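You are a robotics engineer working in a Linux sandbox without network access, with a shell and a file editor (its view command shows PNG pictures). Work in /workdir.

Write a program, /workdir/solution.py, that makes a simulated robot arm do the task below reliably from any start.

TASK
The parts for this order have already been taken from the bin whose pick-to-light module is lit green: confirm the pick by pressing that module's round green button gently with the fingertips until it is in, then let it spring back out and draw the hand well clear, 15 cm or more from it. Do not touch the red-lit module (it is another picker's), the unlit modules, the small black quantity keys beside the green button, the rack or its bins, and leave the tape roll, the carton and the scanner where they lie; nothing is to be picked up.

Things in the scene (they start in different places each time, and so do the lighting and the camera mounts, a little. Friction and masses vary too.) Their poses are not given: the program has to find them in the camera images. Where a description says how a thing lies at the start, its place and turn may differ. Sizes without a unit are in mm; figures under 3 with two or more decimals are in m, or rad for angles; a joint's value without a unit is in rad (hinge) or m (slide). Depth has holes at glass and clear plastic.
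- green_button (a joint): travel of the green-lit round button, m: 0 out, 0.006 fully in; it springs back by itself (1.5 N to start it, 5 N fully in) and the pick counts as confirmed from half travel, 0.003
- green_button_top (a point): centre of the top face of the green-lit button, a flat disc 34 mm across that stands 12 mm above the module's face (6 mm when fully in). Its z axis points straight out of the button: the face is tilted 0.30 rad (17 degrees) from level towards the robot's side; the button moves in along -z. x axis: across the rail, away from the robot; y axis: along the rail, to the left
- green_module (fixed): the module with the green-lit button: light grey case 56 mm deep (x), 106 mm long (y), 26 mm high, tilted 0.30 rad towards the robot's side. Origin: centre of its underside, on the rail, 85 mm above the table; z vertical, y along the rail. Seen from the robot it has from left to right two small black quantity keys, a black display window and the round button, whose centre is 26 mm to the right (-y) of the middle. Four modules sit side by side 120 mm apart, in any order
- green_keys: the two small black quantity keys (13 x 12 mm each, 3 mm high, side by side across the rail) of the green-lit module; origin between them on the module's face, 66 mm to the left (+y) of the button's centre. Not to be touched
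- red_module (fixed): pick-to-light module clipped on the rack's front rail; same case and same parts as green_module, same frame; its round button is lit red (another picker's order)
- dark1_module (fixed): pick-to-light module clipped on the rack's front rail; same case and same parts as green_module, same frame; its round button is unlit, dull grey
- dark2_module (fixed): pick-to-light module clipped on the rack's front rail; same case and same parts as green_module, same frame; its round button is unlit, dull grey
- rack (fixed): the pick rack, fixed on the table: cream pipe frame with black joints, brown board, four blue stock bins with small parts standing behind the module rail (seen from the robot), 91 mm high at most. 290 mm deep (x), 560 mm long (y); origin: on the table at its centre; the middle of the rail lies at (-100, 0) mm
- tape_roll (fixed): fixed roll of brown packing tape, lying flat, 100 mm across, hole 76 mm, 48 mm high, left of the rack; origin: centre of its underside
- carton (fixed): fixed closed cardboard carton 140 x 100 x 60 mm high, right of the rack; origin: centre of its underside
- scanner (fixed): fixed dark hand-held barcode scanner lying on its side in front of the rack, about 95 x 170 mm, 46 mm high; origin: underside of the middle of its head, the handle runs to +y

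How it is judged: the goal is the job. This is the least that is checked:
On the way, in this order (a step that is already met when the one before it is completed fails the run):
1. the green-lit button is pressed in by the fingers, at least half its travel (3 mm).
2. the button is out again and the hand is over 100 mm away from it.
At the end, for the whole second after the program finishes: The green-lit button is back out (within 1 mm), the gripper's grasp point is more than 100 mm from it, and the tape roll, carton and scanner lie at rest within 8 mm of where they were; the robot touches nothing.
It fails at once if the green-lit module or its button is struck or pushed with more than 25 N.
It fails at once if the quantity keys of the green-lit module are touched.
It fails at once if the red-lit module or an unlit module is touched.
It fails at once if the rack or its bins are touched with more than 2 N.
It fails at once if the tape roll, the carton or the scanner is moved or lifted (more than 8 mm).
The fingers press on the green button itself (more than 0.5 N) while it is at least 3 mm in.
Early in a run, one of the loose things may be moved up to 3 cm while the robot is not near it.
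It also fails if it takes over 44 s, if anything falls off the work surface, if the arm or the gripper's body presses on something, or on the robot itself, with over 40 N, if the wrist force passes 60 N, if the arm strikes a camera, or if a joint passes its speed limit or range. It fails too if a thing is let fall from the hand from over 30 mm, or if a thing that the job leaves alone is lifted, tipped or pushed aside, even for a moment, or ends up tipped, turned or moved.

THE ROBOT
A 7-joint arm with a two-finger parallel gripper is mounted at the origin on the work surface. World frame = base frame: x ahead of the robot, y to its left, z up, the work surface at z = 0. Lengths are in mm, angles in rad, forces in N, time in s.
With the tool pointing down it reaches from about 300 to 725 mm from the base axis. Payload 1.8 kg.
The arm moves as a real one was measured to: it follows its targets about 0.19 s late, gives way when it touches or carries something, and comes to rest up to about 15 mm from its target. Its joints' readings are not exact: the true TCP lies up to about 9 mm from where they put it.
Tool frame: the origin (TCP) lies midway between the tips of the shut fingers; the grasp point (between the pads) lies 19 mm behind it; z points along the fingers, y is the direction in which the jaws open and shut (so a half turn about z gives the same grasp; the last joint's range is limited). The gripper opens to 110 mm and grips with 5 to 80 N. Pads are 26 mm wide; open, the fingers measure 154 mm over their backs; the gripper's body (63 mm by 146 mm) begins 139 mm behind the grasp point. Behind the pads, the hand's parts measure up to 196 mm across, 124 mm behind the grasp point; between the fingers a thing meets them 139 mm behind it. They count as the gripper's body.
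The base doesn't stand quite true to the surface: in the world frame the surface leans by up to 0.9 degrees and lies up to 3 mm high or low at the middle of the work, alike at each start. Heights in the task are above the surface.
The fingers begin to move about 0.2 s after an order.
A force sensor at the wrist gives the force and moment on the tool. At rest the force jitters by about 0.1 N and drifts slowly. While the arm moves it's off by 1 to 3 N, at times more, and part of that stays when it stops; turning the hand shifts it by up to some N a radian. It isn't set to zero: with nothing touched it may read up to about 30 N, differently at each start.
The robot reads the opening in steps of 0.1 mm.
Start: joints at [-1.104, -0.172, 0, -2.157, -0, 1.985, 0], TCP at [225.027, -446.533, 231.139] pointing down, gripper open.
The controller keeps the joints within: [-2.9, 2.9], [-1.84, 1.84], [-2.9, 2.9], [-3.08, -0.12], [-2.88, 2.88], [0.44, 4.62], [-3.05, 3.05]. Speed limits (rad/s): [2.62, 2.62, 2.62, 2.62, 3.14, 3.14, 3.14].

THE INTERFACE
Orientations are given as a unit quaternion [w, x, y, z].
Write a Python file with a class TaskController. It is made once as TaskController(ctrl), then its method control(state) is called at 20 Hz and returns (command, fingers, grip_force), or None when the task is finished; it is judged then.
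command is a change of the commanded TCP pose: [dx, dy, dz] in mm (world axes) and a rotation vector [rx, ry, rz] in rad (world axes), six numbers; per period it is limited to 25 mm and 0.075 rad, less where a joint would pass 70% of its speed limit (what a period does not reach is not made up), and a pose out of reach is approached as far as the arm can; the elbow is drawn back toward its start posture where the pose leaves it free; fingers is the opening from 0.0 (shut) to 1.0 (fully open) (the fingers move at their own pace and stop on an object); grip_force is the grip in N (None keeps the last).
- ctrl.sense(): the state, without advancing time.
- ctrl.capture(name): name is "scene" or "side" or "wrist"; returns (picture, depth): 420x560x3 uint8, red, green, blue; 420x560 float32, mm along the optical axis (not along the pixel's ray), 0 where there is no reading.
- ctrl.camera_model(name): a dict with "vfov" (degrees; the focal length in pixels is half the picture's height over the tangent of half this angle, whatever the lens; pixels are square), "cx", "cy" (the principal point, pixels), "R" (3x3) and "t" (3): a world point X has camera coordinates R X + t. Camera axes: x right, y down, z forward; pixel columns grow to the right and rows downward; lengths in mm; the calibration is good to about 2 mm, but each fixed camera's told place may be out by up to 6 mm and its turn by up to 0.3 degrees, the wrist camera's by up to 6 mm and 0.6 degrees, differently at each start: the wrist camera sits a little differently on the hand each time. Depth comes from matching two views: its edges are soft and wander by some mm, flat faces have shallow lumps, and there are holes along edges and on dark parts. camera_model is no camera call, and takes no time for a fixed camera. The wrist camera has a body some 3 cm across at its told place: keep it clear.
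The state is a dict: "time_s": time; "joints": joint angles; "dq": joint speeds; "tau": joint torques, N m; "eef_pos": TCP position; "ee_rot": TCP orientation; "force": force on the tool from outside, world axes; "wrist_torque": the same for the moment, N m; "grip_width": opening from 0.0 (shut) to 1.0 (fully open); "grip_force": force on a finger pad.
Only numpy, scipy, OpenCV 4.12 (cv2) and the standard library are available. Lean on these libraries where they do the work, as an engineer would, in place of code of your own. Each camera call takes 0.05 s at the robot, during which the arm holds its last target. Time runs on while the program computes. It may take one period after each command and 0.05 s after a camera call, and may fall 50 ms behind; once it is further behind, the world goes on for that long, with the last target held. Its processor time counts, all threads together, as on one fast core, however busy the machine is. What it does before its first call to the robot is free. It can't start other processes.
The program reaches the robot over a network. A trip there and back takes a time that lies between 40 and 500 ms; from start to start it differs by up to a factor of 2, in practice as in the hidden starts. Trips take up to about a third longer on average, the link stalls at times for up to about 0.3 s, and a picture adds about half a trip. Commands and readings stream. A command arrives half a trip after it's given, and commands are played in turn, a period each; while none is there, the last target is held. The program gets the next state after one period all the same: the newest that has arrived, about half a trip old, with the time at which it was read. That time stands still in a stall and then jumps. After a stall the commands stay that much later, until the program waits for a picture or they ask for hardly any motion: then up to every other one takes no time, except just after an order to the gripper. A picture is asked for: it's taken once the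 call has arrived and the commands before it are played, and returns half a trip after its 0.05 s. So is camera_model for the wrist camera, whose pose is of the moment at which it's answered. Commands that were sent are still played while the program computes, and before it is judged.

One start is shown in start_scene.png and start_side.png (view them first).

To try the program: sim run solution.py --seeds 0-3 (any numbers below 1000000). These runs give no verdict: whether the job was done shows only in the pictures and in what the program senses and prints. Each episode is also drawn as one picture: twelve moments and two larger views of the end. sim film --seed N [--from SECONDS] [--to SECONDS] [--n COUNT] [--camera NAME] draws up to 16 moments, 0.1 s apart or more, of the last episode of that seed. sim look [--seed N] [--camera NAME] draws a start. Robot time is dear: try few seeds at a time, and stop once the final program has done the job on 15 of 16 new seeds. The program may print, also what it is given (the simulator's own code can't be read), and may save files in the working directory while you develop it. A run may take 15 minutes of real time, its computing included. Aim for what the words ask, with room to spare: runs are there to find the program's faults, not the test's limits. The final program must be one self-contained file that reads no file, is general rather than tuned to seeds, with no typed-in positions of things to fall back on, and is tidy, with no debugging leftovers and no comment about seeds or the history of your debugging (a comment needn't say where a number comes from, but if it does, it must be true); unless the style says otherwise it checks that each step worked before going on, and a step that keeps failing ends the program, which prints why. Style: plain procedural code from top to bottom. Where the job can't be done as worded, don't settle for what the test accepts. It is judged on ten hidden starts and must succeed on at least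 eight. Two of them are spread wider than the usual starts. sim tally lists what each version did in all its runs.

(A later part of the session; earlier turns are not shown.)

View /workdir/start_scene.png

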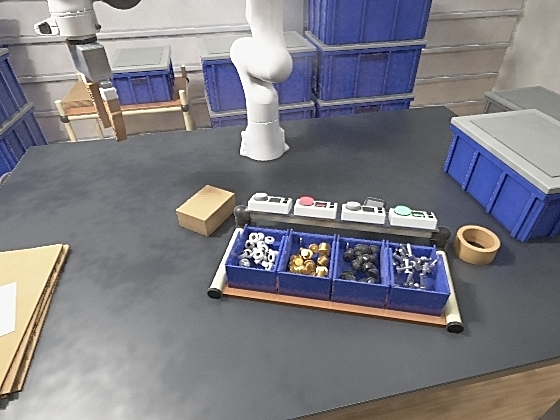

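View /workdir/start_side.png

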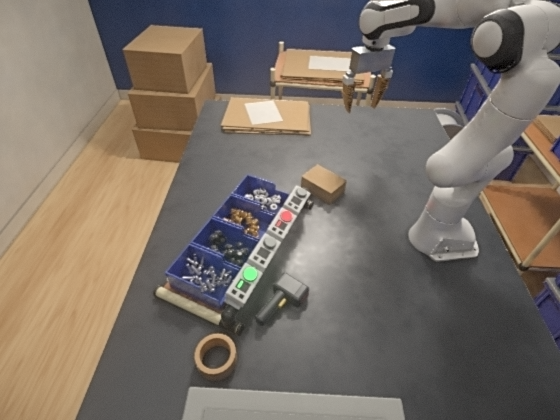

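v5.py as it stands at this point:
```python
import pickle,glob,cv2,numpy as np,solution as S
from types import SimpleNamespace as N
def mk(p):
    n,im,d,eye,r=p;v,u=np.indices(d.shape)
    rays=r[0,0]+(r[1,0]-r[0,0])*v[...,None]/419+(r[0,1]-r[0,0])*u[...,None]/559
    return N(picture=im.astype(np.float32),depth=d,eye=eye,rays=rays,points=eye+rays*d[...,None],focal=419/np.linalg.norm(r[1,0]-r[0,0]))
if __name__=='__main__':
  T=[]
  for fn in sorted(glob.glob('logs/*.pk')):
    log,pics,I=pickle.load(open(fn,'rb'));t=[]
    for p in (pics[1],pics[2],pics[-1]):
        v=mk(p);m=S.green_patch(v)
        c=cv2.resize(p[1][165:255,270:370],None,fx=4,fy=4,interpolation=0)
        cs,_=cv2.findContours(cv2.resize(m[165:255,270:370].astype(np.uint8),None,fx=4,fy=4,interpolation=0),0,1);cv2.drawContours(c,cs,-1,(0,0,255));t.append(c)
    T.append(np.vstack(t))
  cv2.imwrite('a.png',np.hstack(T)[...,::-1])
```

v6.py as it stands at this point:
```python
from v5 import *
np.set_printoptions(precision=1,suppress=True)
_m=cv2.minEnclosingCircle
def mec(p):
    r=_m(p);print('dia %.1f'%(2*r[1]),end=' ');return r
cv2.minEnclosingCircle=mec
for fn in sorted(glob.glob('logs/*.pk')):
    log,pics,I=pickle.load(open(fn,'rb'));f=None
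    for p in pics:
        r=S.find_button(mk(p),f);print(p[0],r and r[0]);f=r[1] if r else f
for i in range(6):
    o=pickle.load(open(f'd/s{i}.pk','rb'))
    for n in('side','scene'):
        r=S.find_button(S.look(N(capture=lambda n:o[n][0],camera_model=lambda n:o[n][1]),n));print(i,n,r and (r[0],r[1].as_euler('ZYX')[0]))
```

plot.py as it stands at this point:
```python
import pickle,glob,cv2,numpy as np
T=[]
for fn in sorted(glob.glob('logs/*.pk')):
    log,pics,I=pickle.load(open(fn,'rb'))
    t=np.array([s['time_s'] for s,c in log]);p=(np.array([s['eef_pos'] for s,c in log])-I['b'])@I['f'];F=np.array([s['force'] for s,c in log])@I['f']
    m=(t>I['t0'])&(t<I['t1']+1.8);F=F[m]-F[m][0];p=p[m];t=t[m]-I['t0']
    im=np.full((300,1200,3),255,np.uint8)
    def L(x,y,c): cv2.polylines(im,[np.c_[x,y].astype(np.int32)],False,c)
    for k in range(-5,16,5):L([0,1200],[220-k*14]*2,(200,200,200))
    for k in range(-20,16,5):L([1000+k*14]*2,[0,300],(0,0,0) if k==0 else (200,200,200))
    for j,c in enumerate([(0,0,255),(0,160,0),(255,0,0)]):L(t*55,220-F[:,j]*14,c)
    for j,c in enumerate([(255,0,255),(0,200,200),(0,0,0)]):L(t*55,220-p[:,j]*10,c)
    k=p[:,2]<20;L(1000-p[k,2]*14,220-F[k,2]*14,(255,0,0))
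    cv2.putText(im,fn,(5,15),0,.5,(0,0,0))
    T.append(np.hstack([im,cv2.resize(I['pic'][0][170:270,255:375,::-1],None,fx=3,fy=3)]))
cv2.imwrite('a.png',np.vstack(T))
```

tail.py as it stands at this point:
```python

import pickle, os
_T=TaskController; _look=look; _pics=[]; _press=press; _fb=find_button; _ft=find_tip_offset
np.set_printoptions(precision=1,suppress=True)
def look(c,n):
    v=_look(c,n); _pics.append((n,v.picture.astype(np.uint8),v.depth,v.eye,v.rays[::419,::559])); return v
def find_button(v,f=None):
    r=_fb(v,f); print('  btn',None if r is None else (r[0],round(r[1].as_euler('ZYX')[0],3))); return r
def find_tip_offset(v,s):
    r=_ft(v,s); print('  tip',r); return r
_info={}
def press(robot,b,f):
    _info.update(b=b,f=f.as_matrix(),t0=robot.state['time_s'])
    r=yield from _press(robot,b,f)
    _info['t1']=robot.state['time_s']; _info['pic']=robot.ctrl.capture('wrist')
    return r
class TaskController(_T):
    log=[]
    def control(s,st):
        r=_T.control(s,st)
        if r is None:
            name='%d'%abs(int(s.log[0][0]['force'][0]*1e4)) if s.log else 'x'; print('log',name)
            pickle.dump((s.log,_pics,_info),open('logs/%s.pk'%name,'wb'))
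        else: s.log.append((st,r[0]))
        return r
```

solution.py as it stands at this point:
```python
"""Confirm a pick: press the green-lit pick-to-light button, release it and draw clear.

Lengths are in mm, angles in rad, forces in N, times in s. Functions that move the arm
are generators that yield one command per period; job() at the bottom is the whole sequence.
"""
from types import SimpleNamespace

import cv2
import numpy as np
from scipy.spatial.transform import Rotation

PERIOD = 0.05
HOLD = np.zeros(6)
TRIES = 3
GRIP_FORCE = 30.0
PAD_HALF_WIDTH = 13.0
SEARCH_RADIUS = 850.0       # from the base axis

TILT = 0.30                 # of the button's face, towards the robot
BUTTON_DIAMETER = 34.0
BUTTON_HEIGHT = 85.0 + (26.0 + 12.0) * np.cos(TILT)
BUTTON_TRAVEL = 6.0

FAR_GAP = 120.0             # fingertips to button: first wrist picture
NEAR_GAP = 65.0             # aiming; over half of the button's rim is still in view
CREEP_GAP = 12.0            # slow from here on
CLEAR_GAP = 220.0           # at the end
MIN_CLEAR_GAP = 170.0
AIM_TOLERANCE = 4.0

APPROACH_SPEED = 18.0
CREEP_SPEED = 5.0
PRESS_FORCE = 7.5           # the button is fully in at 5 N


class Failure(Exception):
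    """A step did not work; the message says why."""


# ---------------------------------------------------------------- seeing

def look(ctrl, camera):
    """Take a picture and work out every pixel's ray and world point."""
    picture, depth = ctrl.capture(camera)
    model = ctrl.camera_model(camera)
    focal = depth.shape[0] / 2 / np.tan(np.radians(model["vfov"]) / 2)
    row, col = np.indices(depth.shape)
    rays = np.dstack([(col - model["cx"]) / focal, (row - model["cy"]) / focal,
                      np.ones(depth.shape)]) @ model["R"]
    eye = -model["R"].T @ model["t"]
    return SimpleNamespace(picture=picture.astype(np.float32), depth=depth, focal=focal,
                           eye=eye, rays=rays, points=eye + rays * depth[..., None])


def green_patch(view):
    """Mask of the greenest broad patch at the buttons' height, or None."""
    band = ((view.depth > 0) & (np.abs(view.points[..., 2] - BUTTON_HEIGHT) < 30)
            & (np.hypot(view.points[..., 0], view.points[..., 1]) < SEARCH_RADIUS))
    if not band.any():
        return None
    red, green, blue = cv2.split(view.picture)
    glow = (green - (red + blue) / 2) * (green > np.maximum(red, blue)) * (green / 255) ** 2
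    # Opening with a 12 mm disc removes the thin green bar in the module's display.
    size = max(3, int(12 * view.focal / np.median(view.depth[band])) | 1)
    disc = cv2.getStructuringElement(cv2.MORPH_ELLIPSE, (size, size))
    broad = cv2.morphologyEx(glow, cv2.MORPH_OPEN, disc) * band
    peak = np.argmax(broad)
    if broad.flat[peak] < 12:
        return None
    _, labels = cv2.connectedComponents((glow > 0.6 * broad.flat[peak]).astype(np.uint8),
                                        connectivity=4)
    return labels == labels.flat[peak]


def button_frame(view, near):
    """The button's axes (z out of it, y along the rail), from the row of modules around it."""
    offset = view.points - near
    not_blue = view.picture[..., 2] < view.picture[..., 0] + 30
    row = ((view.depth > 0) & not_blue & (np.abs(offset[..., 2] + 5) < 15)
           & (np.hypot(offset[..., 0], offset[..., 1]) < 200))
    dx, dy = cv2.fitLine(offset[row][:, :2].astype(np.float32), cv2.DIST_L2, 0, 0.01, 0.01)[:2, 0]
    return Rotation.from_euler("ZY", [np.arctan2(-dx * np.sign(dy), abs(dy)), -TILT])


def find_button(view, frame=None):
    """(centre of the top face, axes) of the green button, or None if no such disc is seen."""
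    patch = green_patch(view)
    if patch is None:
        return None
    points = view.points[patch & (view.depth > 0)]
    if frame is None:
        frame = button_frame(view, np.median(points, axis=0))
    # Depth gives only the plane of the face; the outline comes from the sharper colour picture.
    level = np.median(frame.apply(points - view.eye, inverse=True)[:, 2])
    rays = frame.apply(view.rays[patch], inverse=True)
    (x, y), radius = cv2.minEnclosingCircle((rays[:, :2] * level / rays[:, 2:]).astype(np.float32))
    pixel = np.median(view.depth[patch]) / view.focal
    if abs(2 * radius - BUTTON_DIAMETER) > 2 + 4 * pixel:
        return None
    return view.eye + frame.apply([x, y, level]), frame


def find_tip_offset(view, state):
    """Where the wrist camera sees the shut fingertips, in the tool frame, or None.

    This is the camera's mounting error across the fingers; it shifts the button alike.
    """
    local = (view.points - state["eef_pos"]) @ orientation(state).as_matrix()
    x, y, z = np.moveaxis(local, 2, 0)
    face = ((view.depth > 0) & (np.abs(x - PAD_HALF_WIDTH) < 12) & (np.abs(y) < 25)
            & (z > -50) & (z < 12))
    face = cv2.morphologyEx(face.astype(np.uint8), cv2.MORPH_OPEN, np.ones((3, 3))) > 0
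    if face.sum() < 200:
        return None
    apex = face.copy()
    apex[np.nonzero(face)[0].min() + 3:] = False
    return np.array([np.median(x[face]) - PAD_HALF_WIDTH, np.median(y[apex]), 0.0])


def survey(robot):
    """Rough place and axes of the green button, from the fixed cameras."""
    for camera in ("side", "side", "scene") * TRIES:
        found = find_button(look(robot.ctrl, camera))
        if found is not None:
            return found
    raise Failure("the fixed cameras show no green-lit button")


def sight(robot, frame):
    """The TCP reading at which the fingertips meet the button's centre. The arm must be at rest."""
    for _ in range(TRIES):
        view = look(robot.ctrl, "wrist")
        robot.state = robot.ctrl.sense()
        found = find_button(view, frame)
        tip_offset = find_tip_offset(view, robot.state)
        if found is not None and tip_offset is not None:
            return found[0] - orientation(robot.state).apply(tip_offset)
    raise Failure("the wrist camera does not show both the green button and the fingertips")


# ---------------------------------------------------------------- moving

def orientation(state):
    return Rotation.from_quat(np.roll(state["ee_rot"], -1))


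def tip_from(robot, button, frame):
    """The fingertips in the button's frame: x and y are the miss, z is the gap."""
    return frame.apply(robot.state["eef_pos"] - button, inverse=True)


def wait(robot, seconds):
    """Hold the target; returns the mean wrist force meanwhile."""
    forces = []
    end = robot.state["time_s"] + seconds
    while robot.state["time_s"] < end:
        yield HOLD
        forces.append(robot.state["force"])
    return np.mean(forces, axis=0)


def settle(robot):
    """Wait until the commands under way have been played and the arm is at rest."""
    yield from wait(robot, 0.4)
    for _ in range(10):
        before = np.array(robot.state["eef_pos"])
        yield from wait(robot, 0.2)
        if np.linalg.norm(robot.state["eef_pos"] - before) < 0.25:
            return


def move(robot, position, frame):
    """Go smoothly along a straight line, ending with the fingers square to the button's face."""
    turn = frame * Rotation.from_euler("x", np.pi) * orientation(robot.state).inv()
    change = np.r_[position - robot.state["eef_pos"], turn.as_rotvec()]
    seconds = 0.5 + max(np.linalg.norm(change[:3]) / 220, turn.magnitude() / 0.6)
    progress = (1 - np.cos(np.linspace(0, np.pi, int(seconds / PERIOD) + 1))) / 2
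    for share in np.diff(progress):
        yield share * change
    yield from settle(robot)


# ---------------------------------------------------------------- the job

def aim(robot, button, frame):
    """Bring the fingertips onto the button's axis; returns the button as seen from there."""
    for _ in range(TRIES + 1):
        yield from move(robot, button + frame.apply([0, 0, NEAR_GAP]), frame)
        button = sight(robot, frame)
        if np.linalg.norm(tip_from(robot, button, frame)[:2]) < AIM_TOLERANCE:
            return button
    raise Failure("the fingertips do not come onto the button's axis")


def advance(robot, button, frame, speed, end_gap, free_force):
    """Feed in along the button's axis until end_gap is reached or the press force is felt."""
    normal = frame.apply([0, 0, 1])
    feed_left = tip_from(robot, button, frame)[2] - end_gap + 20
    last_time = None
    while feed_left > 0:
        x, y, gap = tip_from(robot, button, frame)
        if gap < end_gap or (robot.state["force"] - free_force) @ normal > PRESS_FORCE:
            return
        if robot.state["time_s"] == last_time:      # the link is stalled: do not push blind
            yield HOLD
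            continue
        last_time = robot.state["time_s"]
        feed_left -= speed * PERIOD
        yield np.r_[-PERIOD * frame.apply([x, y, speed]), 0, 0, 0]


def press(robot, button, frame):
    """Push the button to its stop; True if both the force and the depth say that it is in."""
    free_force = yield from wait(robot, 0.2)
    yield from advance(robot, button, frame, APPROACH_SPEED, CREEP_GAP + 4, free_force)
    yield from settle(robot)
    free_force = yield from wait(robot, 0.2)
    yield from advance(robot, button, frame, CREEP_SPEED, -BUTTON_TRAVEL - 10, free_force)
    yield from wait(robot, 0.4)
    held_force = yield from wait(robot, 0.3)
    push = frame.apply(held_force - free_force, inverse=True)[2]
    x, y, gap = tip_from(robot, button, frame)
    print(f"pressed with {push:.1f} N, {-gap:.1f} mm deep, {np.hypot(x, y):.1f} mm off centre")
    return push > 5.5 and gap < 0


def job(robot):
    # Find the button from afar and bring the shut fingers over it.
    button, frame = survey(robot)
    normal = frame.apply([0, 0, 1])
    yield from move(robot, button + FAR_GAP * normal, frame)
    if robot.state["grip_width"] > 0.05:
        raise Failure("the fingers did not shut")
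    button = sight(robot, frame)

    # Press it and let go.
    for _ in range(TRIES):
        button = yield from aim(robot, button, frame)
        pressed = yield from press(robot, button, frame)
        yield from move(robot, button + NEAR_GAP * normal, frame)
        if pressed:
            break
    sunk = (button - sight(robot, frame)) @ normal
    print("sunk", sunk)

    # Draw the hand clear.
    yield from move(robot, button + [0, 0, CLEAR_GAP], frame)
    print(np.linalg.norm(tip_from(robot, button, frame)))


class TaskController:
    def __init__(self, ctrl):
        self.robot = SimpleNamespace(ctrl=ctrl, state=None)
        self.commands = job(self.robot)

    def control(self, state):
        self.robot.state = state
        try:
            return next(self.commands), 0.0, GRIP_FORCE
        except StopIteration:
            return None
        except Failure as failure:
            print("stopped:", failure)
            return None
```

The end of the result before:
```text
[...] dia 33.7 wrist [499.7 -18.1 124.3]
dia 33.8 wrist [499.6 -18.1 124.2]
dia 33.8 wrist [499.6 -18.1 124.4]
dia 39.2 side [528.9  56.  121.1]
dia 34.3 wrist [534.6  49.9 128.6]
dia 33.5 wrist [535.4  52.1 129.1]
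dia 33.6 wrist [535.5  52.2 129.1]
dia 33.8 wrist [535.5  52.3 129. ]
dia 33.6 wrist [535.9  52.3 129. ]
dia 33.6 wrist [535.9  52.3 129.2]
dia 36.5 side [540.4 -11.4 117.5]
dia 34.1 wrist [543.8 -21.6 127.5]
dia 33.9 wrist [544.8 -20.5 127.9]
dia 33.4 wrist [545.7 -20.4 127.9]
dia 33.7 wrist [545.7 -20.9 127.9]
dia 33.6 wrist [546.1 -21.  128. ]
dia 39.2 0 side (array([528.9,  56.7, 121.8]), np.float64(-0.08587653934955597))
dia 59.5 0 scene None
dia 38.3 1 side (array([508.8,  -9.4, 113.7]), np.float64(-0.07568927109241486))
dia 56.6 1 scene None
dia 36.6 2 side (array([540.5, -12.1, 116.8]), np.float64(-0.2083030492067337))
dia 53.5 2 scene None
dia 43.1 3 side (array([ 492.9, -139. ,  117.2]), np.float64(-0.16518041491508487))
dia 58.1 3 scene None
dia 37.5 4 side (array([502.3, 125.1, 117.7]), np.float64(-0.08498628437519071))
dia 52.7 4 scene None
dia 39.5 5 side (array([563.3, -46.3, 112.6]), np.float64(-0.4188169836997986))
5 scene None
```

```bash
cd /workdir; python3 - <<'E'
s=open('solution.py').read()
def cut(a,b,new):
    global s
    i=s.index(a);j=s.index(b,i);s=s[:i]+new+s[j:]
cut("def find_button","def find_tip_offset",'''def find_button(view, frame):
    """Centre of the green button's top face in a head-on view, or None if no such disc is seen."""
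    patch = green_patch(view)
    if patch is None:
        return None
    # Depth gives only the plane of the face; the outline comes from the sharper colour picture.
    points = view.points[patch & (view.depth > 0)]
    level = np.median(frame.apply(points - view.eye, inverse=True)[:, 2])
    rays = frame.apply(view.rays[patch], inverse=True)
    (x, y), radius = cv2.minEnclosingCircle((rays[:, :2] * level / rays[:, 2:]).astype(np.float32))
    if abs(2 * radius - BUTTON_DIAMETER) > 5:
        return None
    return view.eye + frame.apply([x, y, level])


''')
cut('''        found = find_button(look(''','''    raise Failure("the fixed''','''        view = look(robot.ctrl, camera)
        patch = green_patch(view)
        if patch is not None:
            button = np.median(view.points[patch & (view.depth > 0)], axis=0)
            return button, button_frame(view, button)
''')
s=s.replace("found = find_button(view, frame)","button = find_button(view, frame)").replace("if found is not None and","if button is not None and").replace("return found[0] -","return button -")
cut("def job(robot)","class TaskController",'''def job(robot):
    # Find the button from afar and bring the shut fingers over it.
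    button, frame = survey(robot)
    normal = frame.apply([0, 0, 1])
    yield from move(robot, button + FAR_GAP * normal, frame)
    if robot.state["grip_width"] > 0.05:
        raise Failure("the fingers did not shut")
    button = sight(robot, frame)

    # Press it and back off along its axis.
    for _ in range(PRESS_TRIES):
        button = yield from aim(robot, button, frame)
        pressed = yield from press(robot, button, frame)
        yield from move(robot, button + NEAR_GAP * normal, frame)
        if pressed:
            break

    # Draw the hand clear, whether or not the press worked.
    for _ in range(TRIES):
        yield from move(robot, button + CLEAR_GAP * normal, frame)
        if tip_from(robot, button, frame)[2] > MIN_CLEAR_GAP:
            break
    else:
        raise Failure("the hand does not come clear of the button")
    if not pressed:
        raise Failure("the button did not go in")

    # See that the button has sprung back.
    for _ in range(TRIES):
        sunk = (button - sight(robot, frame)) @ normal
        if sunk < BUTTON_TRAVEL / 2:
            print(f"pick confirmed; the hand is {tip_from(robot, button, frame)[2]:.0f} mm clear", sunk)
            return
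    raise Failure("the button did not spring back out")


''')
s=s.replace("TRIES = 3\n","TRIES = 3\nPRESS_TRIES = 2\n").replace("CLEAR_GAP = 220.0","CLEAR_GAP = 200.0")
open('solution.py','w').write(s)
t=open('tail.py').read()
t=t.replace("None if r is None else (r[0],round(r[1].as_euler('ZYX')[0],3))","r")
open('tail.py','w').write(t)
E
cat > v6.py <<'E'
from v5 import *
np.set_printoptions(precision=1,suppress=True)
for i in range(6):
    o=pickle.load(open(f'd/s{i}.pk','rb'))
    for n in('side','scene'):
        try: r=S.survey(N(ctrl=N(capture=lambda _:o[n][0],camera_model=lambda _:o[n][1])));print(i,n,r[0],r[1].as_euler('ZYX')[0])
        except S.Failure as e: print(i,n,e)
E
python3 v6.py; mv logs logs0; mkdir logs; cat solution.py tail.py > dev.py; sim run dev.py --seeds 0-2; python3 plot.py
```

View /workdir/a.png

```text
0 side [530.8  58.  122.2] -0.08587653934955597
0 scene [539.6  50.2 117.7] -0.08667191118001936
1 side [506.7  -8.1 113.1] -0.07568927109241486
1 scene [503.9 -12.7 115.8] -0.07845897972583771
2 side [540.7 -12.3 116.8] -0.2083030492067337
2 scene [550.9 -22.9 129.4] -0.21001799404621124
3 side [ 493.  -137.5  116.9] -0.16518041491508487
3 scene [ 500.6 -143.5  113.7] -0.1750830113887787
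4 side [501.9 124.4 117.9] -0.08498628437519071
4 scene [509.5 118.5 120.5] -0.08299584686756134
5 side [563.2 -44.2 112.3] -0.4188169836997986
5 scene the fixed cameras show no green-lit button
seed 0: ran (23.78 s)
  peaks (forces smoothed over 0.04 s; joint_speed as a share of its limit): {'wrist_N': 9.15, 'joint_speed': 0.2}
  printed:
      btn [543.6 -22.2 127.5]
      tip [-4.3  1.   0. ]
      btn [544.7 -21.1 127.9]
      tip [-4.2  0.5  0. ]
    pressed with 8.7 N, 8.3 mm deep, 0.2 mm off centre
      btn [544.7 -25.5 128.1]
      tip [-4.2  0.8  0. ]
    pick confirmed; the hand is 200 mm clear 0.12218001528523699
    log 57674
seed 1: ran (22.52 s, 0.1 s of it while the program computed)
  peaks (forces smoothed over 0.04 s; joint_speed as a share of its limit): {'wrist_N': 9.17, 'joint_speed': 0.21}
  printed:
      btn [ 492.6 -143.6  124.7]
      tip [-3.7 -4.9  0. ]
      btn [ 494.  -141.8  125.1]
      tip [-3.5 -4.8  0. ]
    pressed with 8.8 N, 6.6 mm deep, 0.4 mm off centre
      btn [ 492.  -147.2  124.5]
      tip [-3.6 -5.   0. ]
    pick confirmed; the hand is 200 mm clear 0.3155685944096683
    log 16954
seed 2: ran (23.12 s, 0.05 s of it while the program computed)
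  peaks (forces smoothed over 0.04 s; joint_speed as a share of its limit): {'wrist_N': 9.48, 'joint_speed': 0.22}
  printed:
      btn [497.6 -21.2 124.2]
      tip [-5.6 -0.2  0. ]
      btn [499.1 -19.1 124.4]
      tip [-5.6 -0.1  0. ]
    pressed with 9.0 N, 5.8 mm deep, 0.4 mm off centre
      btn [498.8 -25.6 124.7]
      tip [-5.5  0.4  0. ]
    pick confirmed; the hand is 200 mm clear -0.22909514320975452
    log 4302
seed 0 drawn, picture: /workdir/pics/film_16_0.png
seed 1 drawn, picture: /workdir/pics/film_16_1.png
seed 2 drawn, picture: /workdir/pics/film_16_2.png
3 run
```

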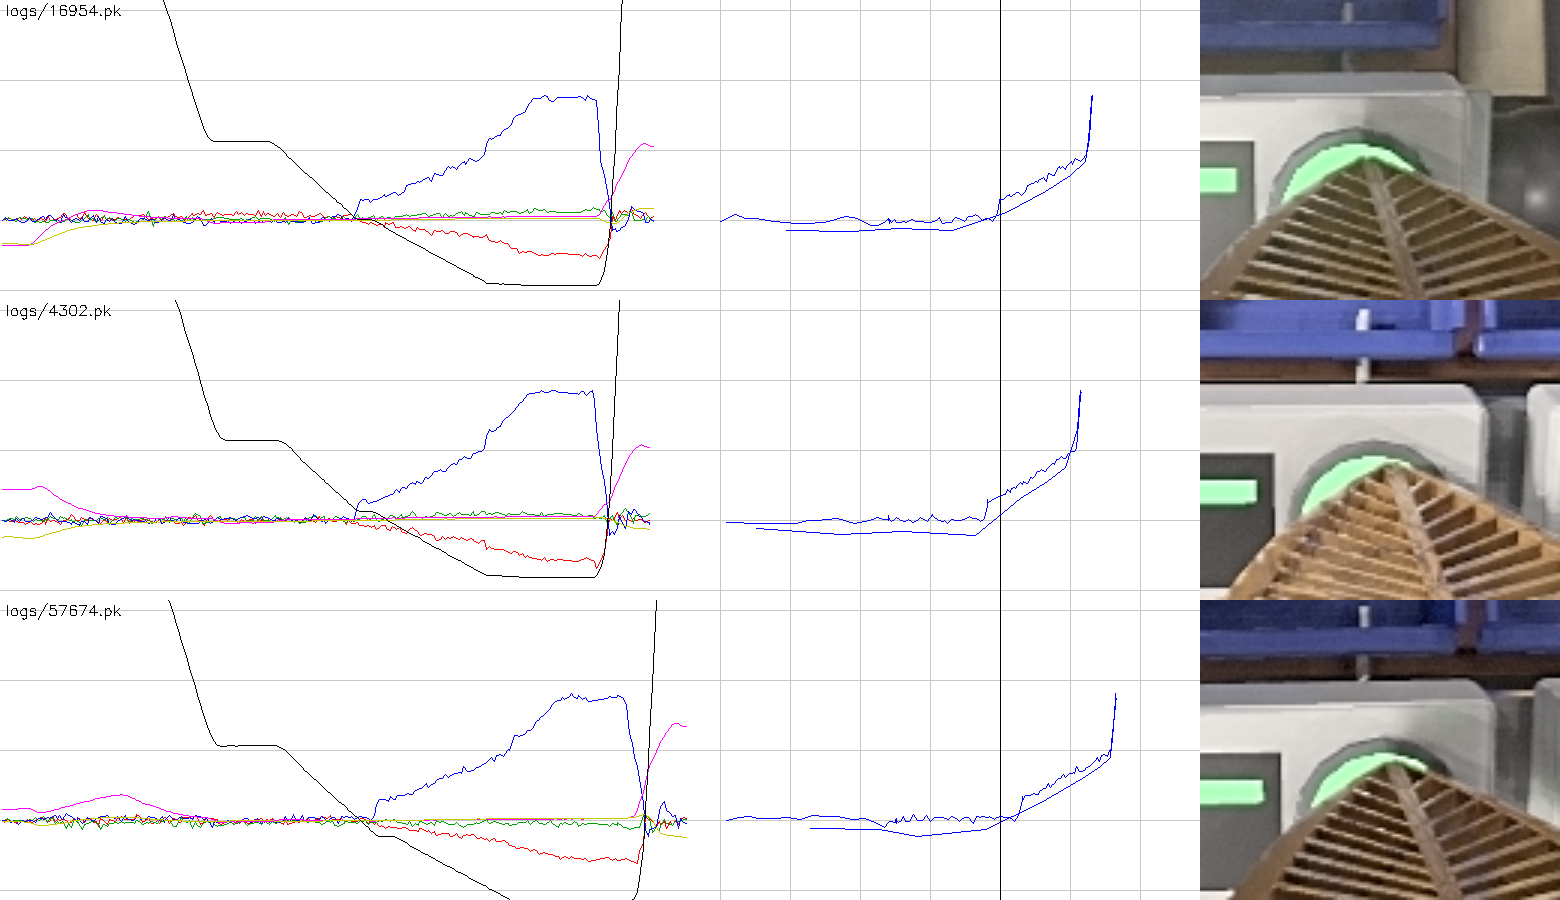

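```bash
cd /workdir; python3 - <<'E'
s=open('solution.py').read()
def rep(a,b):
    global s
    assert s.count(a)==1,a
    s=s.replace(a,b)
rep("CREEP_GAP = 12.0            # slow from here on","CREEP_GAP = 22.0            # the approach ends here; the arm coasts on by about 8 mm")
rep("CREEP_GAP + 4","CREEP_GAP")
rep("AIM_TOLERANCE = 4.0\n","AIM_TOLERANCE = 4.0\nDEPTH_TOLERANCE = 9.0       # of the button's level as the wrist camera sees it\nARM_GIVE = 25.0             # how far the target may run ahead of the arm\n")
rep("end_gap + 20","end_gap + ARM_GIVE")
rep("PRESS_FORCE = 7.5           # the button is fully in at 5 N","FULLY_IN_FORCE = 5.0\nPRESS_FORCE = 7.5")
rep("    yield from advance(robot, button, frame, CREEP_SPEED, -BUTTON_TRAVEL - 10, free_force)","    deepest = -BUTTON_TRAVEL - DEPTH_TOLERANCE\n    yield from advance(robot, button, frame, CREEP_SPEED, deepest, free_force)")
rep("return push > 5.5 and gap < 0","return push > FULLY_IN_FORCE and abs(gap + BUTTON_TRAVEL) < DEPTH_TOLERANCE")
rep(' mm clear", sunk)',' mm clear")')
rep('''"""Feed in along the button's axis until end_gap is reached or the press force is felt."""''','''"""Feed in, steering onto the button's axis, until end_gap or the press force is reached."""''')
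open('solution.py','w').write(s)
E
sim run solution.py --seeds 100-105
```

```text
seed 100: ran (25.67 s)
  peaks (forces smoothed over 0.04 s; joint_speed as a share of its limit): {'wrist_N': 9.23, 'joint_speed': 0.19}
  printed:
    pressed with 8.9 N, 6.7 mm deep, 0.2 mm off centre
    pick confirmed; the hand is 200 mm clear
seed 101: ran (23.0 s)
  peaks (forces smoothed over 0.04 s; joint_speed as a share of its limit): {'wrist_N': 9.66, 'joint_speed': 0.2}
  printed:
    pressed with 9.4 N, 8.5 mm deep, 0.2 mm off centre
    pick confirmed; the hand is 199 mm clear
seed 102: ran (25.0 s)
  peaks (forces smoothed over 0.04 s; joint_speed as a share of its limit): {'wrist_N': 9.33, 'joint_speed': 0.22}
  printed:
    pressed with 9.0 N, 0.9 mm deep, 0.7 mm off centre
    pick confirmed; the hand is 200 mm clear
seed 103: ran (23.87 s)
  peaks (forces smoothed over 0.04 s; joint_speed as a share of its limit): {'wrist_N': 9.71, 'joint_speed': 0.21}
  printed:
    pressed with 9.1 N, 5.6 mm deep, 0.3 mm off centre
    pick confirmed; the hand is 200 mm clear
seed 104: ran (23.17 s)
  peaks (forces smoothed over 0.04 s; joint_speed as a share of its limit): {'wrist_N': 9.65, 'joint_speed': 0.23}
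  printed:
    pressed with 9.0 N, 7.7 mm deep, 0.4 mm off centre
    pick confirmed; the hand is 199 mm clear
seed 105: ran (23.22 s)
  peaks (forces smoothed over 0.04 s; joint_speed as a share of its limit): {'wrist_N': 8.8, 'joint_speed': 0.19}
  printed:
    pressed with 8.6 N, 7.7 mm deep, 0.3 mm off centre
    pick confirmed; the hand is 200 mm clear
seed 100 drawn, picture: /workdir/pics/film_22_100.png
seed 101 drawn, picture: /workdir/pics/film_22_101.png
seed 102 drawn, picture: /workdir/pics/film_22_102.png
seed 103 drawn, picture: /workdir/pics/film_22_103.png
seed 104 drawn, picture: /workdir/pics/film_22_104.png
seed 105 drawn, picture: /workdir/pics/film_22_105.png
6 run
```

```bash
cd /workdir; rm -f logs/*; cat solution.py tail.py > dev.py; sim run dev.py --seeds 102; python3 plot.py
```

View /workdir/a.png

View /workdir/pics/film_22_102.png

```text
seed 102: ran (25.27 s, 0.07 s of it while the program computed)
  peaks (forces smoothed over 0.04 s; joint_speed as a share of its limit): {'wrist_N': 9.33, 'joint_speed': 0.22}
  printed:
      btn [456.9  88.8 121.4]
      tip [ 1.6 -1.2  0. ]
      btn [457.6  91.3 121.5]
      tip [ 1.6 -0.2  0. ]
      btn [458.1  91.3 121.8]
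      tip [ 1.7 -1.1  0. ]
    pressed with 9.0 N, 0.9 mm deep, 0.7 mm off centre
      btn [459.6  85.8 122.4]
      tip [ 1.6 -0.2  0. ]
    pick confirmed; the hand is 200 mm clear
    log 116246
seed 102 drawn, picture: /workdir/pics/film_23_102.png
1 run
```

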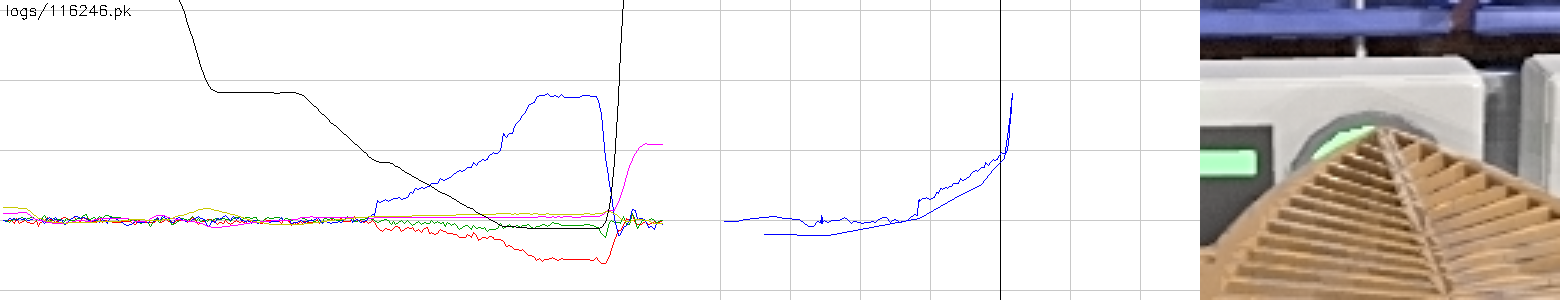

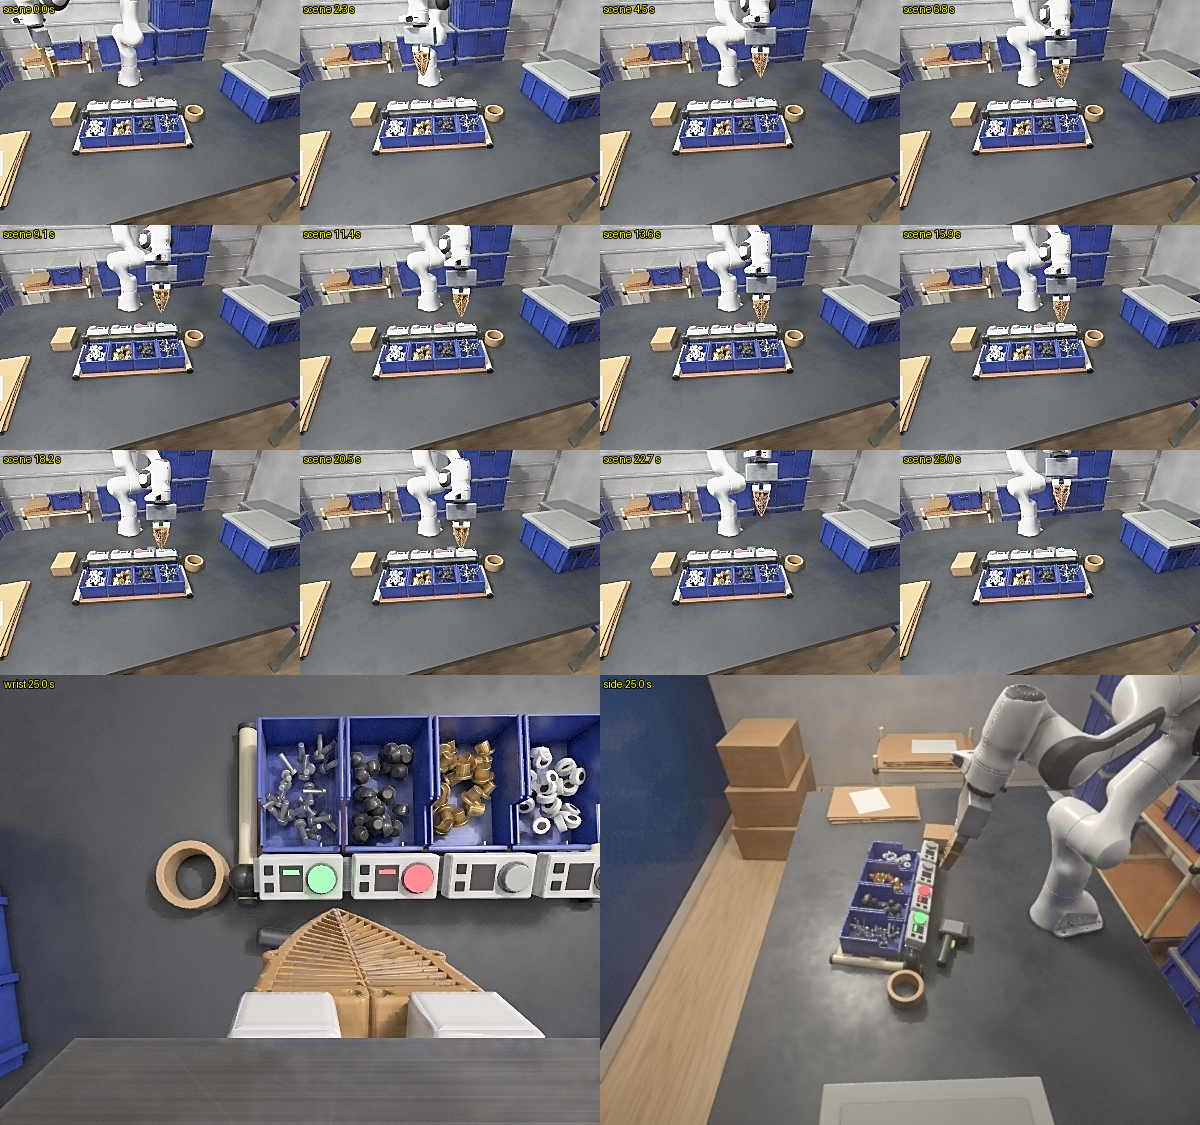

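```bash
cd /workdir; sim run solution.py --seeds 106-115; sim tally; cat solution.py
```

```text
seed 106: ran (27.99 s)
  peaks (forces smoothed over 0.04 s; joint_speed as a share of its limit): {'wrist_N': 9.63, 'joint_speed': 0.22}
  printed:
    pressed with 9.1 N, 8.2 mm deep, 0.3 mm off centre
    pick confirmed; the hand is 199 mm clear
seed 107: ran (23.23 s)
  peaks (forces smoothed over 0.04 s; joint_speed as a share of its limit): {'wrist_N': 8.8, 'joint_speed': 0.21}
  printed:
    pressed with 8.4 N, 3.1 mm deep, 0.3 mm off centre
    pick confirmed; the hand is 200 mm clear
seed 108: ran (22.74 s)
  peaks (forces smoothed over 0.04 s; joint_speed as a share of its limit): {'wrist_N': 9.5, 'joint_speed': 0.22}
  printed:
    pressed with 9.0 N, 2.5 mm deep, 0.4 mm off centre
    pick confirmed; the hand is 200 mm clear
seed 109: ran (24.88 s)
  peaks (forces smoothed over 0.04 s; joint_speed as a share of its limit): {'wrist_N': 9.78, 'joint_speed': 0.22}
  printed:
    pressed with 9.3 N, 7.0 mm deep, 0.4 mm off centre
    pick confirmed; the hand is 200 mm clear
seed 110: ran (27.13 s)
  peaks (forces smoothed over 0.04 s; joint_speed as a share of its limit): {'wrist_N': 9.11, 'joint_speed': 0.2}
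  printed:
    pressed with 8.8 N, 9.2 mm deep, 0.1 mm off centre
    pick confirmed; the hand is 199 mm clear
seed 111: ran (24.35 s)
  peaks (forces smoothed over 0.04 s; joint_speed as a share of its limit): {'wrist_N': 9.59, 'joint_speed': 0.21}
  printed:
    pressed with 9.0 N, 6.5 mm deep, 0.4 mm off centre
    pick confirmed; the hand is 201 mm clear
seed 112: ran (23.87 s)
  peaks (forces smoothed over 0.04 s; joint_speed as a share of its limit): {'wrist_N': 8.99, 'joint_speed': 0.2}
  printed:
    pressed with 8.7 N, 8.1 mm deep, 0.2 mm off centre
    pick confirmed; the hand is 199 mm clear
seed 113: ran (24.5 s)
  peaks (forces smoothed over 0.04 s; joint_speed as a share of its limit): {'wrist_N': 9.47, 'joint_speed': 0.2}
  printed:
    pressed with 9.0 N, 5.9 mm deep, 0.1 mm off centre
    pick confirmed; the hand is 200 mm clear
seed 114: ran (24.19 s)
  peaks (forces smoothed over 0.04 s; joint_speed as a share of its limit): {'wrist_N': 8.6, 'joint_speed': 0.18}
  printed:
    pressed with 8.3 N, 2.7 mm deep, 0.1 mm off centre
    pick confirmed; the hand is 199 mm clear
seed 115: ran (24.55 s)
  peaks (forces smoothed over 0.04 s; joint_speed as a share of its limit): {'wrist_N': 9.14, 'joint_speed': 0.18}
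  printed:
    pressed with 8.6 N, -0.1 mm deep, 0.5 mm off centre
    pick confirmed; the hand is 200 mm clear
seed 106 drawn, picture: /workdir/pics/film_33_106.png
seed 107 drawn, picture: /workdir/pics/film_33_107.png
seed 108 drawn, picture: /workdir/pics/film_33_108.png
seed 109 drawn, picture: /workdir/pics/film_33_109.png
seed 110 drawn, picture: /workdir/pics/film_33_110.png
seed 111 drawn, picture: /workdir/pics/film_33_111.png
seed 112 drawn, picture: /workdir/pics/film_33_112.png
seed 113 drawn, picture: /workdir/pics/film_33_113.png
seed 114 drawn, picture: /workdir/pics/film_33_114.png
seed 115 drawn, picture: /workdir/pics/film_33_115.png
10 run
version 1, p0.py: 6 runs, on seeds 0-5; peak wrist force 0 N, highest fall 0 mm
version 2, p1.py: 3 runs, on seeds 3-5; peak wrist force 1 N, highest fall 0 mm
version 3, dev.py: 4 runs, on seeds 0-3; peak wrist force 1 N, highest fall 0 mm
version 4, dev.py: 3 runs, on seeds 0-2; peak wrist force 10 N, highest fall 0 mm
version 5, solution.py as it stands: 16 runs, on seeds 100-115; peak wrist force 10 N, highest fall 0 mm
version 6, dev.py: 1 runs, on seeds 102; peak wrist force 9 N, highest fall 0 mm
"""Confirm a pick: press the green-lit pick-to-light button, release it and draw clear.

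Lengths are in mm, angles in rad, forces in N, times in s. Functions that move the arm
are generators that yield one command per period; job() at the bottom is the whole sequence.
"""
from types import SimpleNamespace

import cv2
import numpy as np
from scipy.spatial.transform import Rotation

PERIOD = 0.05
HOLD = np.zeros(6)
TRIES = 3
PRESS_TRIES = 2
GRIP_FORCE = 30.0
PAD_HALF_WIDTH = 13.0
SEARCH_RADIUS = 850.0       # from the base axis

TILT = 0.30                 # of the button's face, towards the robot
BUTTON_DIAMETER = 34.0
BUTTON_HEIGHT = 85.0 + (26.0 + 12.0) * np.cos(TILT)
BUTTON_TRAVEL = 6.0

FAR_GAP = 120.0             # fingertips to button: first wrist picture
NEAR_GAP = 65.0             # aiming; over half of the button's rim is still in view
CREEP_GAP = 22.0            # the approach ends here; the arm coasts on by about 8 mm
CLEAR_GAP = 200.0           # at the end
MIN_CLEAR_GAP = 170.0
AIM_TOLERANCE = 4.0
DEPTH_TOLERANCE = 9.0       # of the button's level as the wrist camera sees it
ARM_GIVE = 25.0             # how far the target may run ahead of the arm

APPROACH_SPEED = 18.0
CREEP_SPEED = 5.0
FULLY_IN_FORCE = 5.0
PRESS_FORCE = 7.5


class Failure(Exception):
    """A step did not work; the message says why."""


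# ---------------------------------------------------------------- seeing

def look(ctrl, camera):
    """Take a picture and work out every pixel's ray and world point."""
    picture, depth = ctrl.capture(camera)
    model = ctrl.camera_model(camera)
    focal = depth.shape[0] / 2 / np.tan(np.radians(model["vfov"]) / 2)
    row, col = np.indices(depth.shape)
    rays = np.dstack([(col - model["cx"]) / focal, (row - model["cy"]) / focal,
                      np.ones(depth.shape)]) @ model["R"]
    eye = -model["R"].T @ model["t"]
    return SimpleNamespace(picture=picture.astype(np.float32), depth=depth, focal=focal,
                           eye=eye, rays=rays, points=eye + rays * depth[..., None])


def green_patch(view):
    """Mask of the greenest broad patch at the buttons' height, or None."""
    band = ((view.depth > 0) & (np.abs(view.points[..., 2] - BUTTON_HEIGHT) < 30)
            & (np.hypot(view.points[..., 0], view.points[..., 1]) < SEARCH_RADIUS))
    if not band.any():
        return None
    red, green, blue = cv2.split(view.picture)
    glow = (green - (red + blue) / 2) * (green > np.maximum(red, blue)) * (green / 255) ** 2
    # Opening with a 12 mm disc removes the thin green bar in the module's display.
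    size = max(3, int(12 * view.focal / np.median(view.depth[band])) | 1)
    disc = cv2.getStructuringElement(cv2.MORPH_ELLIPSE, (size, size))
    broad = cv2.morphologyEx(glow, cv2.MORPH_OPEN, disc) * band
    peak = np.argmax(broad)
    if broad.flat[peak] < 12:
        return None
    _, labels = cv2.connectedComponents((glow > 0.6 * broad.flat[peak]).astype(np.uint8),
                                        connectivity=4)
    return labels == labels.flat[peak]


def button_frame(view, near):
    """The button's axes (z out of it, y along the rail), from the row of modules around it."""
    offset = view.points - near
    not_blue = view.picture[..., 2] < view.picture[..., 0] + 30
    row = ((view.depth > 0) & not_blue & (np.abs(offset[..., 2] + 5) < 15)
           & (np.hypot(offset[..., 0], offset[..., 1]) < 200))
    dx, dy = cv2.fitLine(offset[row][:, :2].astype(np.float32), cv2.DIST_L2, 0, 0.01, 0.01)[:2, 0]
    return Rotation.from_euler("ZY", [np.arctan2(-dx * np.sign(dy), abs(dy)), -TILT])


def find_button(view, frame):
    """Centre of the green button's top face in a head-on view, or None if no such disc is seen."""
    patch = green_patch(view)
    if patch is None:
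        return None
    # Depth gives only the plane of the face; the outline comes from the sharper colour picture.
    points = view.points[patch & (view.depth > 0)]
    level = np.median(frame.apply(points - view.eye, inverse=True)[:, 2])
    rays = frame.apply(view.rays[patch], inverse=True)
    (x, y), radius = cv2.minEnclosingCircle((rays[:, :2] * level / rays[:, 2:]).astype(np.float32))
    if abs(2 * radius - BUTTON_DIAMETER) > 5:
        return None
    return view.eye + frame.apply([x, y, level])


def find_tip_offset(view, state):
    """Where the wrist camera sees the shut fingertips, in the tool frame, or None.

    This is the camera's mounting error across the fingers; it shifts the button alike.
    """
    local = (view.points - state["eef_pos"]) @ orientation(state).as_matrix()
    x, y, z = np.moveaxis(local, 2, 0)
    face = ((view.depth > 0) & (np.abs(x - PAD_HALF_WIDTH) < 12) & (np.abs(y) < 25)
            & (z > -50) & (z < 12))
    face = cv2.morphologyEx(face.astype(np.uint8), cv2.MORPH_OPEN, np.ones((3, 3))) > 0
    if face.sum() < 200:
        return None
    apex = face.copy()
    apex[np.nonzero(face)[0].min() + 3:] = False
    return np.array([np.median(x[face]) - PAD_HALF_WIDTH, np.median(y[apex]), 0.0])


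def survey(robot):
    """Rough place and axes of the green button, from the fixed cameras."""
    for camera in ("side", "side", "scene") * TRIES:
        view = look(robot.ctrl, camera)
        patch = green_patch(view)
        if patch is not None:
            button = np.median(view.points[patch & (view.depth > 0)], axis=0)
            return button, button_frame(view, button)
    raise Failure("the fixed cameras show no green-lit button")


def sight(robot, frame):
    """The TCP reading at which the fingertips meet the button's centre. The arm must be at rest."""
    for _ in range(TRIES):
        view = look(robot.ctrl, "wrist")
        robot.state = robot.ctrl.sense()
        button = find_button(view, frame)
        tip_offset = find_tip_offset(view, robot.state)
        if button is not None and tip_offset is not None:
            return button - orientation(robot.state).apply(tip_offset)
    raise Failure("the wrist camera does not show both the green button and the fingertips")


# ---------------------------------------------------------------- moving

def orientation(state):
    return Rotation.from_quat(np.roll(state["ee_rot"], -1))


def tip_from(robot, button, frame):
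    """The fingertips in the button's frame: x and y are the miss, z is the gap."""
    return frame.apply(robot.state["eef_pos"] - button, inverse=True)


def wait(robot, seconds):
    """Hold the target; returns the mean wrist force meanwhile."""
    forces = []
    end = robot.state["time_s"] + seconds
    while robot.state["time_s"] < end:
        yield HOLD
        forces.append(robot.state["force"])
    return np.mean(forces, axis=0)


def settle(robot):
    """Wait until the commands under way have been played and the arm is at rest."""
    yield from wait(robot, 0.4)
    for _ in range(10):
        before = np.array(robot.state["eef_pos"])
        yield from wait(robot, 0.2)
        if np.linalg.norm(robot.state["eef_pos"] - before) < 0.25:
            return


def move(robot, position, frame):
    """Go smoothly along a straight line, ending with the fingers square to the button's face."""
    turn = frame * Rotation.from_euler("x", np.pi) * orientation(robot.state).inv()
    change = np.r_[position - robot.state["eef_pos"], turn.as_rotvec()]
    seconds = 0.5 + max(np.linalg.norm(change[:3]) / 220, turn.magnitude() / 0.6)
    progress = (1 - np.cos(np.linspace(0, np.pi, int(seconds / PERIOD) + 1))) / 2
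    for share in np.diff(progress):
        yield share * change
    yield from settle(robot)


# ---------------------------------------------------------------- the job

def aim(robot, button, frame):
    """Bring the fingertips onto the button's axis; returns the button as seen from there."""
    for _ in range(TRIES + 1):
        yield from move(robot, button + frame.apply([0, 0, NEAR_GAP]), frame)
        button = sight(robot, frame)
        if np.linalg.norm(tip_from(robot, button, frame)[:2]) < AIM_TOLERANCE:
            return button
    raise Failure("the fingertips do not come onto the button's axis")


def advance(robot, button, frame, speed, end_gap, free_force):
    """Feed in, steering onto the button's axis, until end_gap or the press force is reached."""
    normal = frame.apply([0, 0, 1])
    feed_left = tip_from(robot, button, frame)[2] - end_gap + ARM_GIVE
    last_time = None
    while feed_left > 0:
        x, y, gap = tip_from(robot, button, frame)
        if gap < end_gap or (robot.state["force"] - free_force) @ normal > PRESS_FORCE:
            return
        if robot.state["time_s"] == last_time:      # the link is stalled: do not push blind
            yield HOLD
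            continue
        last_time = robot.state["time_s"]
        feed_left -= speed * PERIOD
        yield np.r_[-PERIOD * frame.apply([x, y, speed]), 0, 0, 0]


def press(robot, button, frame):
    """Push the button to its stop; True if both the force and the depth say that it is in."""
    free_force = yield from wait(robot, 0.2)
    yield from advance(robot, button, frame, APPROACH_SPEED, CREEP_GAP, free_force)
    yield from settle(robot)
    free_force = yield from wait(robot, 0.2)
    deepest = -BUTTON_TRAVEL - DEPTH_TOLERANCE
    yield from advance(robot, button, frame, CREEP_SPEED, deepest, free_force)
    yield from wait(robot, 0.4)
    held_force = yield from wait(robot, 0.3)
    push = frame.apply(held_force - free_force, inverse=True)[2]
    x, y, gap = tip_from(robot, button, frame)
    print(f"pressed with {push:.1f} N, {-gap:.1f} mm deep, {np.hypot(x, y):.1f} mm off centre")
    return push > FULLY_IN_FORCE and abs(gap + BUTTON_TRAVEL) < DEPTH_TOLERANCE


def job(robot):
    # Find the button from afar and bring the shut fingers over it.
    button, frame = survey(robot)
    normal = frame.apply([0, 0, 1])
    yield from move(robot, button + FAR_GAP * normal, frame)
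    if robot.state["grip_width"] > 0.05:
        raise Failure("the fingers did not shut")
    button = sight(robot, frame)

    # Press it and back off along its axis.
    for _ in range(PRESS_TRIES):
        button = yield from aim(robot, button, frame)
        pressed = yield from press(robot, button, frame)
        yield from move(robot, button + NEAR_GAP * normal, frame)
        if pressed:
            break

    # Draw the hand clear, whether or not the press worked.
    for _ in range(TRIES):
        yield from move(robot, button + CLEAR_GAP * normal, frame)
        if tip_from(robot, button, frame)[2] > MIN_CLEAR_GAP:
            break
    else:
        raise Failure("the hand does not come clear of the button")
    if not pressed:
        raise Failure("the button did not go in")

    # See that the button has sprung back.
    for _ in range(TRIES):
        sunk = (button - sight(robot, frame)) @ normal
        if sunk < BUTTON_TRAVEL / 2:
            print(f"pick confirmed; the hand is {tip_from(robot, button, frame)[2]:.0f} mm clear")
            return
    raise Failure("the button did not spring back out")


class TaskController:
    def __init__(self, ctrl):
        self.robot = SimpleNamespace(ctrl=ctrl, state=None)
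        self.commands = job(self.robot)

    def control(self, state):
        self.robot.state = state
        try:
            return next(self.commands), 0.0, GRIP_FORCE
        except StopIteration:
            return None
        except Failure as failure:
            print("stopped:", failure)
            return None
```

```bash
cd /workdir; rm -f logs/*; sim run dev.py --seeds 115; python3 plot.py
```

View /workdir/a.png

```text
seed 115: ran (24.62 s)
  peaks (forces smoothed over 0.04 s; joint_speed as a share of its limit): {'wrist_N': 9.14, 'joint_speed': 0.19}
  printed:
      btn [ 543.2 -236.9  119.9]
      tip [ 2.2 -0.4  0. ]
      btn [ 544.4 -235.3  120.3]
      tip [ 2.2 -0.2  0. ]
      btn [ 544.7 -234.9  120.3]
      tip [ 2.2 -1.   0. ]
    pressed with 8.6 N, -0.1 mm deep, 0.5 mm off centre
      btn [ 541.9 -239.6  119.3]
      tip [ 2.2 -0.5  0. ]
    pick confirmed; the hand is 200 mm clear
    log 19499
seed 115 drawn, picture: /workdir/pics/film_34_115.png
1 run
```

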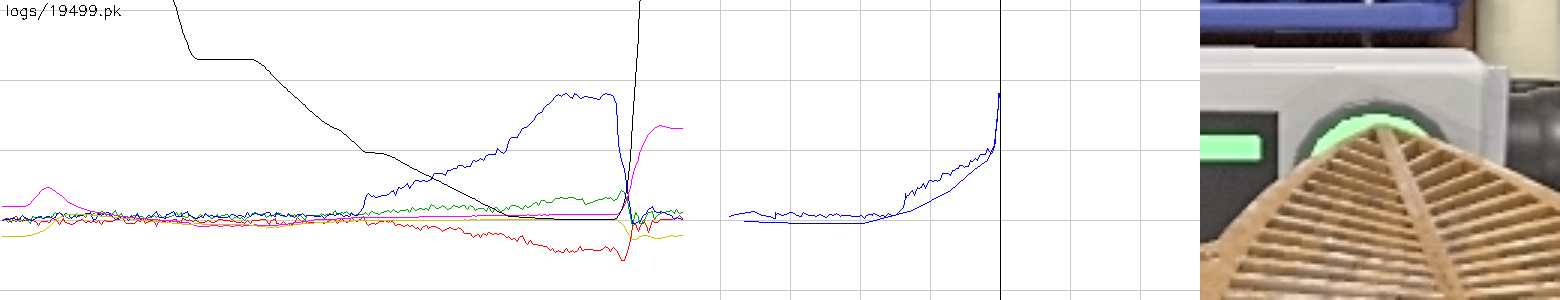

